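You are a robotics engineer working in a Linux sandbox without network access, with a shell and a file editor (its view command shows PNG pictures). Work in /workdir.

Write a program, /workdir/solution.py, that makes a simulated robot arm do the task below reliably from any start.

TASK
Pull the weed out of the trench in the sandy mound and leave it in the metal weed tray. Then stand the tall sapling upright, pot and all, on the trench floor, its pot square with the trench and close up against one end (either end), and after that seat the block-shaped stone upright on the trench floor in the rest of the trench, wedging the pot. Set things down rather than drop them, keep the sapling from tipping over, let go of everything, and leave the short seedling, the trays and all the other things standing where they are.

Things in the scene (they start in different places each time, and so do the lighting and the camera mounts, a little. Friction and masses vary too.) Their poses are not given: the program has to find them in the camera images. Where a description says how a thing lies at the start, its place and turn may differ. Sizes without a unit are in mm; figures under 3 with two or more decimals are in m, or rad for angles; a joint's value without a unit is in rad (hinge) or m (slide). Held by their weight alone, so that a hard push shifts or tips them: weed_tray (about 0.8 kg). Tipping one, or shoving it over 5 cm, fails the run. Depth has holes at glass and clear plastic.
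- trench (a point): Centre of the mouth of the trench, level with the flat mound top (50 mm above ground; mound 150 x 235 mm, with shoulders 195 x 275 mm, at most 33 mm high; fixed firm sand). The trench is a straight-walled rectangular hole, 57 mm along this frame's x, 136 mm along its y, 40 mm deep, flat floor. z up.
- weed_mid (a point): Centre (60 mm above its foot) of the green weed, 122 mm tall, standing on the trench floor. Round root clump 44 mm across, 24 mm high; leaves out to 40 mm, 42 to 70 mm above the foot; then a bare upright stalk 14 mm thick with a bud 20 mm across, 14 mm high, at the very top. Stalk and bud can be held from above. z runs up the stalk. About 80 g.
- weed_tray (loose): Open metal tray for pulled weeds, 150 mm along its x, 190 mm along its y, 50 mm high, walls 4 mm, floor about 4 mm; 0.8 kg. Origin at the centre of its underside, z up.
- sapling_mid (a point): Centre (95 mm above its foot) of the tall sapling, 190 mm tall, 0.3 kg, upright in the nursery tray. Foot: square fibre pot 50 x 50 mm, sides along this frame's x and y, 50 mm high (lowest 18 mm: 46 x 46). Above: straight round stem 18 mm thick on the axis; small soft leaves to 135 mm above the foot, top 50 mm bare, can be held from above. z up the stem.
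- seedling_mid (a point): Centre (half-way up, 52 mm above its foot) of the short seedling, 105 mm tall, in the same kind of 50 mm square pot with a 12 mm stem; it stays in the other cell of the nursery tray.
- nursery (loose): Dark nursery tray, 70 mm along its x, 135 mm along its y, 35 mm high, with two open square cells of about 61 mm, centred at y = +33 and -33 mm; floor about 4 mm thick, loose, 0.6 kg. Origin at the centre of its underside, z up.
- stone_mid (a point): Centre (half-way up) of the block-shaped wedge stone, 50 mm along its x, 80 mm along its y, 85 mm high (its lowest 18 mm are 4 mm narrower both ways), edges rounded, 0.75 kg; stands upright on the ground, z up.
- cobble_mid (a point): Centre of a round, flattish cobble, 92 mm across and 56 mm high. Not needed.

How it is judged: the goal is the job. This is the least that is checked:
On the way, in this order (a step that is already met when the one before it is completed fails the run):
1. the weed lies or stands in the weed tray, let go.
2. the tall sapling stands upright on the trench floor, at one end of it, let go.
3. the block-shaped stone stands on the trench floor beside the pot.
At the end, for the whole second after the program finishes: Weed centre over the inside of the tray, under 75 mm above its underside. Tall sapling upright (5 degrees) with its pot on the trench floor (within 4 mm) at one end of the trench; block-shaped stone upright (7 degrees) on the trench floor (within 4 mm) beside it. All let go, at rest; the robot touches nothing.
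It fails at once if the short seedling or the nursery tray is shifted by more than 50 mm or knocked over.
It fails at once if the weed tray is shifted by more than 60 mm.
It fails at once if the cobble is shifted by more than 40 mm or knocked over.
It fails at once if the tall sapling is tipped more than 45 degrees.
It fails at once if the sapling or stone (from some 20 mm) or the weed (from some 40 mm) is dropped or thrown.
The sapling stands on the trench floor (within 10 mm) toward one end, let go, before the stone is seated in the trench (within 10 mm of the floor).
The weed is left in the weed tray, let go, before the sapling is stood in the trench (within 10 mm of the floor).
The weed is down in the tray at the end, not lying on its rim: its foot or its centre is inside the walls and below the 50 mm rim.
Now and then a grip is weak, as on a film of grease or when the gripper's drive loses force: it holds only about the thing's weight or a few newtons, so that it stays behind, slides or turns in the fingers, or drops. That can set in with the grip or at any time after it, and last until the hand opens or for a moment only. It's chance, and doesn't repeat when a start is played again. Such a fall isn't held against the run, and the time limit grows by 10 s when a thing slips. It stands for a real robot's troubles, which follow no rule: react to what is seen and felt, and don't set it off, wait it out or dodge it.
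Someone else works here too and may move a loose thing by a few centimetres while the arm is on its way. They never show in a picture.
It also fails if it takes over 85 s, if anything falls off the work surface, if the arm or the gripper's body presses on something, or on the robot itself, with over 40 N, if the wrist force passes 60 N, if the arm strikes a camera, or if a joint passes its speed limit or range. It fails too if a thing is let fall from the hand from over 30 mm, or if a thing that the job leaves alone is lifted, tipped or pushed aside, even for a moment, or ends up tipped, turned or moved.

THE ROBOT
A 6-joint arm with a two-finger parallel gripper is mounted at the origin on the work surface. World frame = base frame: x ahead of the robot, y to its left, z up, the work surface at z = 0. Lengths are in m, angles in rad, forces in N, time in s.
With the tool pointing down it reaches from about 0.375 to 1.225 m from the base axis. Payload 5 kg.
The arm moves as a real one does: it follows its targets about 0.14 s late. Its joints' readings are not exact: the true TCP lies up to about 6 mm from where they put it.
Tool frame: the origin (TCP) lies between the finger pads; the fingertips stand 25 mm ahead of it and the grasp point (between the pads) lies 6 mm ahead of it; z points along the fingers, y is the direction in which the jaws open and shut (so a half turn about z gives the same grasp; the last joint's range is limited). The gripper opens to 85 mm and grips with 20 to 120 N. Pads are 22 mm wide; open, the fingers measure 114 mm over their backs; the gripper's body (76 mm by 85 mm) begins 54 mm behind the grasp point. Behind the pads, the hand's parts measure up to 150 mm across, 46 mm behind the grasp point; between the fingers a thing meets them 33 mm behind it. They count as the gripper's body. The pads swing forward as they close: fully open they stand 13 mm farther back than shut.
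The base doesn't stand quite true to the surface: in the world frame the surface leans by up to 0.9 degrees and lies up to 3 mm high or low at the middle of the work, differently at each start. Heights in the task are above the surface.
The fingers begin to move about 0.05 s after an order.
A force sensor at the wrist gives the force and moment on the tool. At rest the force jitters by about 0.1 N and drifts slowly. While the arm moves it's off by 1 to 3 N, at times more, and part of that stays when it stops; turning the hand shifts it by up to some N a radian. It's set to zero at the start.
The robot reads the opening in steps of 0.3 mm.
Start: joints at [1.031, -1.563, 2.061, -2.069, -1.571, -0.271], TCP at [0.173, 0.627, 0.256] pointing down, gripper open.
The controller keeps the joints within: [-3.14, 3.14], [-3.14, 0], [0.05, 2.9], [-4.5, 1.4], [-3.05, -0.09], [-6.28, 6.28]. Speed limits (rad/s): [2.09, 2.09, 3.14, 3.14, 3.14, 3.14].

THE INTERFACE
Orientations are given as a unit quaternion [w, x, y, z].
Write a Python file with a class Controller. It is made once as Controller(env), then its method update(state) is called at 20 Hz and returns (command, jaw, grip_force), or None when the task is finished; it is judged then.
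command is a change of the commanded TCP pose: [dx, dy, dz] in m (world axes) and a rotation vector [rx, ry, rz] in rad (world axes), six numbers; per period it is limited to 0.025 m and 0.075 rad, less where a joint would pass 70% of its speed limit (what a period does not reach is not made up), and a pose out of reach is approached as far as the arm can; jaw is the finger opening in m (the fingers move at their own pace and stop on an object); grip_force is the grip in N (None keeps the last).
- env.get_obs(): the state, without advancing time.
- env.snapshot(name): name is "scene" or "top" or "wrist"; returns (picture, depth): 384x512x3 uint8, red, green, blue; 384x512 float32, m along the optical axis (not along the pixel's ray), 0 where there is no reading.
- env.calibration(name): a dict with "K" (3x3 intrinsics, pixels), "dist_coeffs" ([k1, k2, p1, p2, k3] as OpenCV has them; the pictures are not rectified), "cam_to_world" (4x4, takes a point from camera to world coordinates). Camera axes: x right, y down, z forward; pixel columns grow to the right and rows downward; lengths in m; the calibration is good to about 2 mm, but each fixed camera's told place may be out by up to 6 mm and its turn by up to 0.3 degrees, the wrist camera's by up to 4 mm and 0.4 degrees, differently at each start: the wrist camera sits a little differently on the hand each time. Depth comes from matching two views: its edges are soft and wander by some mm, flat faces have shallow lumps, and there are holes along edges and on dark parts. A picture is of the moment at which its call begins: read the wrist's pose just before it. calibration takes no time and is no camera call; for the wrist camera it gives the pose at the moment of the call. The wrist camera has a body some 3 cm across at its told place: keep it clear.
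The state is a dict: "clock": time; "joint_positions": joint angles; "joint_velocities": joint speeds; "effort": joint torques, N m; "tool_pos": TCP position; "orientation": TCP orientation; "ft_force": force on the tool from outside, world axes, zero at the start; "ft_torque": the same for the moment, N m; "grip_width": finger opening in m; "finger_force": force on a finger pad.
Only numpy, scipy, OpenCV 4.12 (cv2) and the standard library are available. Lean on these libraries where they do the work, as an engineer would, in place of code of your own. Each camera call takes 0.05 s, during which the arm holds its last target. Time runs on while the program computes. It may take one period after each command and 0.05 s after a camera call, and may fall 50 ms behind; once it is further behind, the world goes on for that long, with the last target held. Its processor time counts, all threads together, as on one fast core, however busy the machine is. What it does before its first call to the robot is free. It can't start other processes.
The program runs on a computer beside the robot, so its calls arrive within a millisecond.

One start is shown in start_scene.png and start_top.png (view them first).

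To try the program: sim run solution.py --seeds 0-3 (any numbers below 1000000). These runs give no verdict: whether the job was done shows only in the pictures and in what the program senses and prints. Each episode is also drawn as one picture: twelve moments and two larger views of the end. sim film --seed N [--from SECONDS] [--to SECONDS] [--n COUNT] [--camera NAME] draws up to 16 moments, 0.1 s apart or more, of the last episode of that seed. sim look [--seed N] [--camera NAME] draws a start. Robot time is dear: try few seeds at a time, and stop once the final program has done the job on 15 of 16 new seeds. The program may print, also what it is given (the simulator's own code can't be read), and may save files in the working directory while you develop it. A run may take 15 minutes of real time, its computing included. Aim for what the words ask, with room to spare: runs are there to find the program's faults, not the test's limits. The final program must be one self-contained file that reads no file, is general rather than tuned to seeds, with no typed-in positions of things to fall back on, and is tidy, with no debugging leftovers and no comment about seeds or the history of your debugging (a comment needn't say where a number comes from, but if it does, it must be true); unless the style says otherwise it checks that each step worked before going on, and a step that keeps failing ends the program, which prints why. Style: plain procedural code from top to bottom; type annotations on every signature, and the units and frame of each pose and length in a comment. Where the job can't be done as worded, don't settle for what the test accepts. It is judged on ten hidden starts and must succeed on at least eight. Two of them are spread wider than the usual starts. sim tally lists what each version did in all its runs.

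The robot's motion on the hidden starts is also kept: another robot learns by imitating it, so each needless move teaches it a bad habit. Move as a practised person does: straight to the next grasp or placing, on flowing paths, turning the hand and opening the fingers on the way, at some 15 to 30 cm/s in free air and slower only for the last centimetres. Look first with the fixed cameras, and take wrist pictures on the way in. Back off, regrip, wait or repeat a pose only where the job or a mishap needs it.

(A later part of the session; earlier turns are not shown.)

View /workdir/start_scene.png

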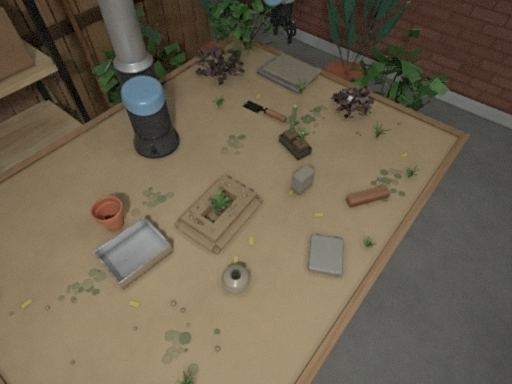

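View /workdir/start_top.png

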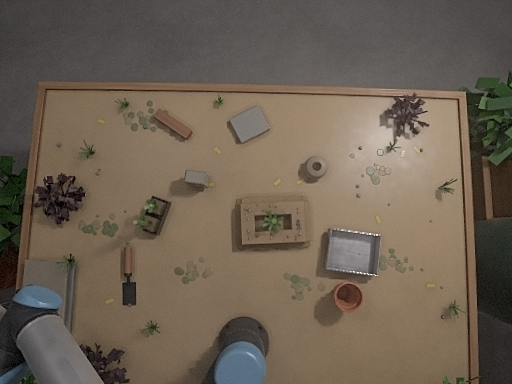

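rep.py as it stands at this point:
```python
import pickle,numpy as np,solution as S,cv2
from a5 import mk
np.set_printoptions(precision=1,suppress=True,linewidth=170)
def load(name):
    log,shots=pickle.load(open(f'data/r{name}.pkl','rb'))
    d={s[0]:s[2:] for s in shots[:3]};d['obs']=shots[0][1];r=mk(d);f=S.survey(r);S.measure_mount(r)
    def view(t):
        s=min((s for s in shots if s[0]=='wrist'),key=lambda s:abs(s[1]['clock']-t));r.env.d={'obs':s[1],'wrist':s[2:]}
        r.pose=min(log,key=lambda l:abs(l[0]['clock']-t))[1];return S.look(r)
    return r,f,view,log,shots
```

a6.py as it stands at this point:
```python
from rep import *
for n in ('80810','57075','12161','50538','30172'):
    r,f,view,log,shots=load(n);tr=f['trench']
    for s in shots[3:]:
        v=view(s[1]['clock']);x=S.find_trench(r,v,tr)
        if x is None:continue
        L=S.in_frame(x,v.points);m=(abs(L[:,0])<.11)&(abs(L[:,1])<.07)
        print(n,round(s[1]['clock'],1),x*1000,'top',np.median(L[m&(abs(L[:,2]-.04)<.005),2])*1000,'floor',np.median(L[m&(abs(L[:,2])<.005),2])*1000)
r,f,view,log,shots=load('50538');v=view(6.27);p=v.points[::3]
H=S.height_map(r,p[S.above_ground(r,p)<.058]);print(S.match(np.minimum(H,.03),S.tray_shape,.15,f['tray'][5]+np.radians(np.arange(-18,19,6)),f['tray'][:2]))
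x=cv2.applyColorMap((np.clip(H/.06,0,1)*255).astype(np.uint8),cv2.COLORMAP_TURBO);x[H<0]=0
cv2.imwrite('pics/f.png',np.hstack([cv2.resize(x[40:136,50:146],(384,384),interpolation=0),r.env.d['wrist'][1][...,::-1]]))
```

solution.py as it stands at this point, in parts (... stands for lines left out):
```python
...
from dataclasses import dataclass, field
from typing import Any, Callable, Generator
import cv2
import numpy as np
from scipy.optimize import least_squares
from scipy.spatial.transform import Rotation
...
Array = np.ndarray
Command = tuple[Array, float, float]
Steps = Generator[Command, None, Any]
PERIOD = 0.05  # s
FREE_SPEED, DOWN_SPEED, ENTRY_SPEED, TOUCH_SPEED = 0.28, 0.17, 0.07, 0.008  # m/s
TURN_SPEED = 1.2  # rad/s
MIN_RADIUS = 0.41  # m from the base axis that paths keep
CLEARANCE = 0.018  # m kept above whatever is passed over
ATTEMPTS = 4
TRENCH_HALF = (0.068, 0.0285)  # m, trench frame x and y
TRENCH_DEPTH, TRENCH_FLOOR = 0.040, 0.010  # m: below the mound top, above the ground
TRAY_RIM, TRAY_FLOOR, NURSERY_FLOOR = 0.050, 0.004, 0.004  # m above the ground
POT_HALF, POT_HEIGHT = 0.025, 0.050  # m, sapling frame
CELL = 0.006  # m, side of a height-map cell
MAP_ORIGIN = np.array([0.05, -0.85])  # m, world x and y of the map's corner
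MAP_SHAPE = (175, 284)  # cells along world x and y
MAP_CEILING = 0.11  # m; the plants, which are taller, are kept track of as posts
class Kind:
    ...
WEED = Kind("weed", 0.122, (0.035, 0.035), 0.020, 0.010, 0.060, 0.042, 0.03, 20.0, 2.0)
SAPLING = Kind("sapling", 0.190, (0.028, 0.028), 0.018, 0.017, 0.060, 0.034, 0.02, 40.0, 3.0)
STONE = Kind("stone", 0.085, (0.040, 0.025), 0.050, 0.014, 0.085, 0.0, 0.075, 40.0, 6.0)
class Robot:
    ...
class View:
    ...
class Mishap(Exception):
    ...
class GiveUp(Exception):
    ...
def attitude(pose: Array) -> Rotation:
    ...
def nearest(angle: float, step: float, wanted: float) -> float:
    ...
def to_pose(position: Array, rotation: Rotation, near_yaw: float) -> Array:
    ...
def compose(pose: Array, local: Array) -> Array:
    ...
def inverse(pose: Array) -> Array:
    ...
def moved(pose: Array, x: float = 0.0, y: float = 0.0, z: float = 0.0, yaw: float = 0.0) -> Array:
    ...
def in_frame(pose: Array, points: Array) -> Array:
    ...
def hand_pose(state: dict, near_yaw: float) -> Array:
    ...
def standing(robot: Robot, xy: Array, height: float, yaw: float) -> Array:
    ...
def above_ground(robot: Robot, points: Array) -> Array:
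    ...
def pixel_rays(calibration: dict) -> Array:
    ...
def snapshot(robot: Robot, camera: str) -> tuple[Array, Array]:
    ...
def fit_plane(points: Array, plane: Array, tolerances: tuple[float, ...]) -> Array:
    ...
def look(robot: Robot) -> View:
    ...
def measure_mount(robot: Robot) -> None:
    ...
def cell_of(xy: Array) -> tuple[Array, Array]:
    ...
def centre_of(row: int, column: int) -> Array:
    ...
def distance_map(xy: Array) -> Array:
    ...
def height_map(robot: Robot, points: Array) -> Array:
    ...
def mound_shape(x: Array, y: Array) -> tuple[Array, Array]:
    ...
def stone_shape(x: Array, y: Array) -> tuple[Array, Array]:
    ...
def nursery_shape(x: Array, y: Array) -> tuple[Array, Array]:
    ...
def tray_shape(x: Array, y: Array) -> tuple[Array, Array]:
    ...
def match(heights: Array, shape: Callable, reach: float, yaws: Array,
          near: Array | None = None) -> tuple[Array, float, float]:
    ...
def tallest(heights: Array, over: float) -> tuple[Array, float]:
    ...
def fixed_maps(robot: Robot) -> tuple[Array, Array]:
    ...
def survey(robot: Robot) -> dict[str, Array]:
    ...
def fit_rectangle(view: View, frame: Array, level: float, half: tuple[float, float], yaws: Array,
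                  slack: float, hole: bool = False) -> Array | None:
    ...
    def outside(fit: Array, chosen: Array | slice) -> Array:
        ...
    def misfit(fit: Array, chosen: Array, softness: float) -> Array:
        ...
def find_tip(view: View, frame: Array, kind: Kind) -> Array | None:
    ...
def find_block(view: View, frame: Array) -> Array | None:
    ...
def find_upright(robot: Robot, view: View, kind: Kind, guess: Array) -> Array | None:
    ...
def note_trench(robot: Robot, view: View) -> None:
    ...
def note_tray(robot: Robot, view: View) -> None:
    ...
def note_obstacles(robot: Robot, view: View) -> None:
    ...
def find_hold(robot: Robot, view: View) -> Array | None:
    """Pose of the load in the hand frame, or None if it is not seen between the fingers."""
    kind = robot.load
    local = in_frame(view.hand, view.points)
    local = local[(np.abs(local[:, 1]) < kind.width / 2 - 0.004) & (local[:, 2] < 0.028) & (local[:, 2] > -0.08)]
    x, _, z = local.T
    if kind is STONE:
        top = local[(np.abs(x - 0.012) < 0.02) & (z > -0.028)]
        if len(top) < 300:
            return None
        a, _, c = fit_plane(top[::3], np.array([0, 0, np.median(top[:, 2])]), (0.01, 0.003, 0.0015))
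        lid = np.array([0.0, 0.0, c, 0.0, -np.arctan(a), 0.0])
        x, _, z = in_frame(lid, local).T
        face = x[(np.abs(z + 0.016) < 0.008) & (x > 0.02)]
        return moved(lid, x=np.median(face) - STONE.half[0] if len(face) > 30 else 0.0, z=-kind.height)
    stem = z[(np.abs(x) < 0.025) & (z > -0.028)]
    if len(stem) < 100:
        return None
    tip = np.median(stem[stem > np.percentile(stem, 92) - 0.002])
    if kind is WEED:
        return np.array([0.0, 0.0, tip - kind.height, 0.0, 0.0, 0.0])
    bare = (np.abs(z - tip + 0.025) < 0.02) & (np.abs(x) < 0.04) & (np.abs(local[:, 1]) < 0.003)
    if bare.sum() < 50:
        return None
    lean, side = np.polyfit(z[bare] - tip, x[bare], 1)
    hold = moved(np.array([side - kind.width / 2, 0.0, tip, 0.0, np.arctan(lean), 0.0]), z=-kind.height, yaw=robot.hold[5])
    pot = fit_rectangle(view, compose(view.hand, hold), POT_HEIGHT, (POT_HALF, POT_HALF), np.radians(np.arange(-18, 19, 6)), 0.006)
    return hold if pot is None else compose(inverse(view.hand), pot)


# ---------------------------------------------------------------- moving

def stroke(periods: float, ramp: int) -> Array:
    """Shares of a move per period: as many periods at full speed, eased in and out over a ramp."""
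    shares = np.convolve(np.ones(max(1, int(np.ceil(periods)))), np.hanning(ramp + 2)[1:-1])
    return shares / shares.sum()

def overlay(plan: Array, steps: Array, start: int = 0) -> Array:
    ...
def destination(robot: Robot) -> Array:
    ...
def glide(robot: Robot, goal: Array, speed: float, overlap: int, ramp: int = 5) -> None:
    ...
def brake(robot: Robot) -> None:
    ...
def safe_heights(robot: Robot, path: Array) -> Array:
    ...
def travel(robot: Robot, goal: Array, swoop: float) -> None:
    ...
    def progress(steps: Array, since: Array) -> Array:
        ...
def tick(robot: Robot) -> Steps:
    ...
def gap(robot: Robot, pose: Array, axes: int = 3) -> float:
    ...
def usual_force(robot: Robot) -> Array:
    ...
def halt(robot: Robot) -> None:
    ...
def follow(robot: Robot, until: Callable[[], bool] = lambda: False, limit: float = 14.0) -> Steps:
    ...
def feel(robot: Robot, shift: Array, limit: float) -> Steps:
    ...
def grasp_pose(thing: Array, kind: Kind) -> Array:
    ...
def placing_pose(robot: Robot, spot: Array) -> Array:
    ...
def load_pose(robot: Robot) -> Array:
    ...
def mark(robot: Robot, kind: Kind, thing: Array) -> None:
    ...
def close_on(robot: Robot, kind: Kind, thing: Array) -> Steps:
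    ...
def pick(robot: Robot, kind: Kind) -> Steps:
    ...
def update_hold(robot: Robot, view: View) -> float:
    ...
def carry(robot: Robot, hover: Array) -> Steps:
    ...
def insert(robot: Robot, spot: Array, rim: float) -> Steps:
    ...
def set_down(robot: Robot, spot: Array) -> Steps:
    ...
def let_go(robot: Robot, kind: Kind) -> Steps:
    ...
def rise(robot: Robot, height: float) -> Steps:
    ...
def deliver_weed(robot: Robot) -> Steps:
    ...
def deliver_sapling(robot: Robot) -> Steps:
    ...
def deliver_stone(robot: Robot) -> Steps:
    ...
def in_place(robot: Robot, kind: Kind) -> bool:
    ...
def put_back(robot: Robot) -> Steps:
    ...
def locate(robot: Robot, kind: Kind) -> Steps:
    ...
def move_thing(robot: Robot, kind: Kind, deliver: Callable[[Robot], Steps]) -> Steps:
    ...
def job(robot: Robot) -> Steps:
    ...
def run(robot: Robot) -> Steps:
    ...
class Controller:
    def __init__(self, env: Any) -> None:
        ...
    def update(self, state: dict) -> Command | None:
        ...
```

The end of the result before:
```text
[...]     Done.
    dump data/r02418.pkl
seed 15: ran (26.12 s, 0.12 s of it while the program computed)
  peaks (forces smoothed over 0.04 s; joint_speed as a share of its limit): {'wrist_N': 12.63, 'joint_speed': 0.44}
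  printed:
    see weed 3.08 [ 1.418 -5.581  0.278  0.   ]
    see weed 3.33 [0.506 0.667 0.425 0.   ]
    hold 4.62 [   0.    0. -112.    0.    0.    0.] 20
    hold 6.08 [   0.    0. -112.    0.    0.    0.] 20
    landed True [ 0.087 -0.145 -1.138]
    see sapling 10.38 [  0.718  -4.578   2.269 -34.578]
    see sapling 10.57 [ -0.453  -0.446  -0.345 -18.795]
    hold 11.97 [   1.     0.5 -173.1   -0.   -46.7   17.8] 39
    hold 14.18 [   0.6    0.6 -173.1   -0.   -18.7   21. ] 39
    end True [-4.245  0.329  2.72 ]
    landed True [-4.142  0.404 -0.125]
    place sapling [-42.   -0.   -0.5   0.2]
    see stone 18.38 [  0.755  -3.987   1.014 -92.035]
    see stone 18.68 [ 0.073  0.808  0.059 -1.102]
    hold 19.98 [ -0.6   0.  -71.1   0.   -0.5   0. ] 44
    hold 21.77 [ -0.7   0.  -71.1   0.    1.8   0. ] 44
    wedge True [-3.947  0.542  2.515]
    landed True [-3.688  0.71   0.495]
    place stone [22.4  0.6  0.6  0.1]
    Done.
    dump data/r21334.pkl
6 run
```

```bash
cd /workdir; python3 - <<'E'
s=open('solution.py').read()
a=s.index("    lean, side = np.polyfit");b=s.index("# ---------------------------------------------------------------- moving")
s=s[:a]+'''    lean, side = np.polyfit(z[bare] - tip + 0.025, x[bare], 1)
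    middle = np.array([side - kind.width / 2, 0.0, tip - 0.025, 0.0, 0.0, 0.0])  # of the bare stem
    middle[4] = np.arctan(lean) if abs(lean) > 0.1 else 0.0
    guess = moved(middle, z=0.025 - kind.height, yaw=robot.hold[5])
    pot = fit_rectangle(view, compose(view.hand, guess), POT_HEIGHT, (POT_HALF, POT_HALF), np.radians(np.arange(-18, 19, 6)), 0.012)
    if pot is None:
        return guess
    # The line from the pot to the stem gives the lean more exactly than the short bare stem does.
    pot = compose(inverse(view.hand), moved(pot, z=POT_HEIGHT))
    lean = np.arctan2(middle[0] - pot[0], middle[2] - pot[2])
    return moved(np.r_[pot[:3], 0.0, lean if abs(lean) > 0.025 else 0.0, pot[5]], z=-POT_HEIGHT)


'''+s[b:]
open('solution.py','w').write(s)
E
cat > droptail.py <<'E'

import random
def job(robot):
    robot.pose = hand_pose(robot.state, 0.0)
    robot.poses = poses = survey(robot); measure_mount(robot)
    toward_stone = np.arctan2(*(poses["stone"] - poses["trench"])[1::-1])
    yaw = nearest(nearest(poses["trench"][5], np.pi, toward_stone), 2 * np.pi, robot.pose[5])
    poses["trench"][5] = poses["weed"][5] = yaw
    poses["sapling"][5] = nearest(poses["sapling"][5], np.pi / 2, yaw); poses["stone"][5] = nearest(poses["stone"][5], np.pi, yaw)
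    for kind in (WEED, SAPLING, STONE): mark(robot, kind, poses[kind.name])
    rec=[]
    for kind,to in ((WEED,moved(np.r_[poses['tray'][:5],yaw],z=.06)),(STONE,moved(poses['trench'],x=.025,z=.068)),(SAPLING,moved(poses['trench'],x=-.04,z=.058))):
        try:
            yield from pick(robot,kind)
            yield from carry(robot,to)
            d=gap(robot,to,2)*random.uniform(.15,.85)
            yield from follow(robot,lambda:gap(robot,to,2)<d)
            robot.jaw=kind.width+.006;robot.load=None
            for _ in range(4): yield from tick(robot)
            brake(robot);yield from let_go(robot,kind);yield from follow(robot)
            yield from rise(robot,.28)
            old=robot.heights.copy();v=look(robot);rec.append((kind.name,robot.state['clock'],old,dict(robot.posts),robot.ground,robot.depth_scale));note_obstacles(robot,v)
        except Mishap as m: print(m);break
    _pk.dump(rec,open('data/d%05d.pkl'%(int(abs(robot.env.shots[0][2]['cam_to_world'][0,3])*1e7)%100000),'wb'))
E
cat solution.py devtail.py droptail.py > dev.py; sim run dev.py --seeds 16-19 | grep -v -E "drawn|see "
cat > a7.py <<'E'
from rep import *
import glob
rows=[]
for f in sorted(glob.glob('data/d*.pkl')):
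    r,_,view,log,shots=load(f[6:11]);row=[]
    for name,t,old,posts,g,sc in pickle.load(open(f,'rb')):
        view(t);row.append(r.env.d['wrist'][1][...,::-1])
    while len(row)<3:row.append(row[0]*0)
    rows.append(np.hstack(row))
cv2.imwrite('pics/f.png',np.vstack(rows))
E
python3 a7.py
```

View /workdir/pics/f.png

```text
seed 16: ran (20.34 s, 0.14 s of it while the program computed)
  peaks (forces smoothed over 0.04 s; joint_speed as a share of its limit): {'wrist_N': 8.04, 'joint_speed': 0.28}; upsets: ['wedge_stone was moved 20 mm at 4.1 s']
  printed:
    hold 4.89 [   0.     0.  -111.9    0.     0.     0. ] 20
    hold 11.09 [ -1.2   0.  -71.3   0.   -0.1   0. ] 43
    hold 16.89 [  -0.3    0.1 -173.2    0.     0.    -0.8] 39
    dump data/r20047.pkl
seed 17: ran (19.98 s, 0.13 s of it while the program computed)
  peaks (forces smoothed over 0.04 s; joint_speed as a share of its limit): {'wrist_N': 7.97, 'joint_speed': 0.31}
  printed:
    hold 5.18 [   0.    0. -112.    0.    0.    0.] 20
    hold 10.63 [ -0.8   0.  -71.2   0.   -1.2   0. ] 43
    hold 16.53 [  -1.2    0.2 -173.3    0.     0.    -5.3] 39
    dump data/r28899.pkl
seed 18: ran (4.93 s, 0.12 s of it while the program computed)
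  peaks (forces smoothed over 0.04 s; joint_speed as a share of its limit): {'wrist_N': 2.4, 'joint_speed': 0.31}
  printed:
    the weed is not where it was seen
    dump data/r84000.pkl
seed 19: ran (20.37 s, 0.12 s of it while the program computed)
  peaks (forces smoothed over 0.04 s; joint_speed as a share of its limit): {'wrist_N': 8.86, 'joint_speed': 0.28}
  printed:
    hold 4.92 [   0.     0.  -112.2    0.     0.     0. ] 20
    hold 10.88 [ -1.6   0.  -71.3   0.    0.9   0. ] 43
    hold 16.68 [  -0.8    0.5 -173.1    0.     0.    31.4] 39
    dump data/r40675.pkl
4 run
Traceback (most recent call last):
  File "/workdir/a7.py", line 8, in <module>
    while len(row)<3:row.append(row[0]*0)
                                ~~~^^^
IndexError: list index out of range
```

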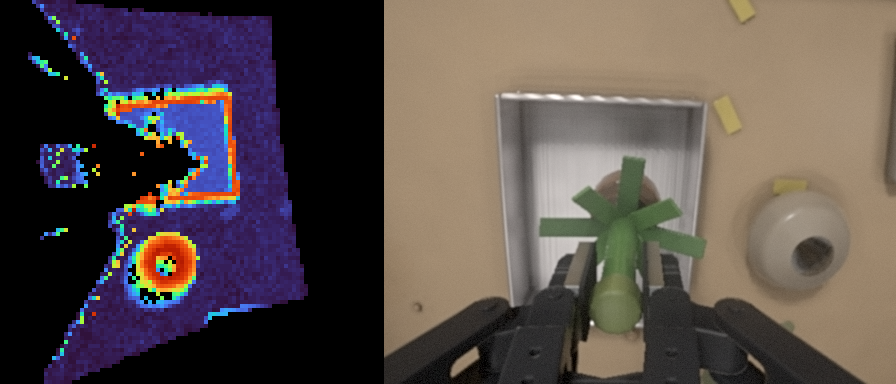

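```bash
cd /workdir; sed -i 's/    while len(row)<3/    if not row:continue\n    while len(row)<3/' a7.py; python3 a7.py; cat > a6.py <<'E'
from rep import *
r,f,view,log,shots=load('84000');g=r.ground.copy()
for s in shots[3:]:
    v=view(s[1]['clock']);w=f['weed'];print(S.above_ground(r,w)*1000,S.find_upright(r,v,S.WEED,S.standing(r,w[:2],.01,0))*1000)
E
python3 a6.py
```

View /workdir/pics/f.png

```text
0.05001426159489172 [530.2 -63.9  12.7   1.8  -7.    0. ]
0.026811970925960573 [530.6 -64.4  12.8   2.4  -7.    0. ]
```

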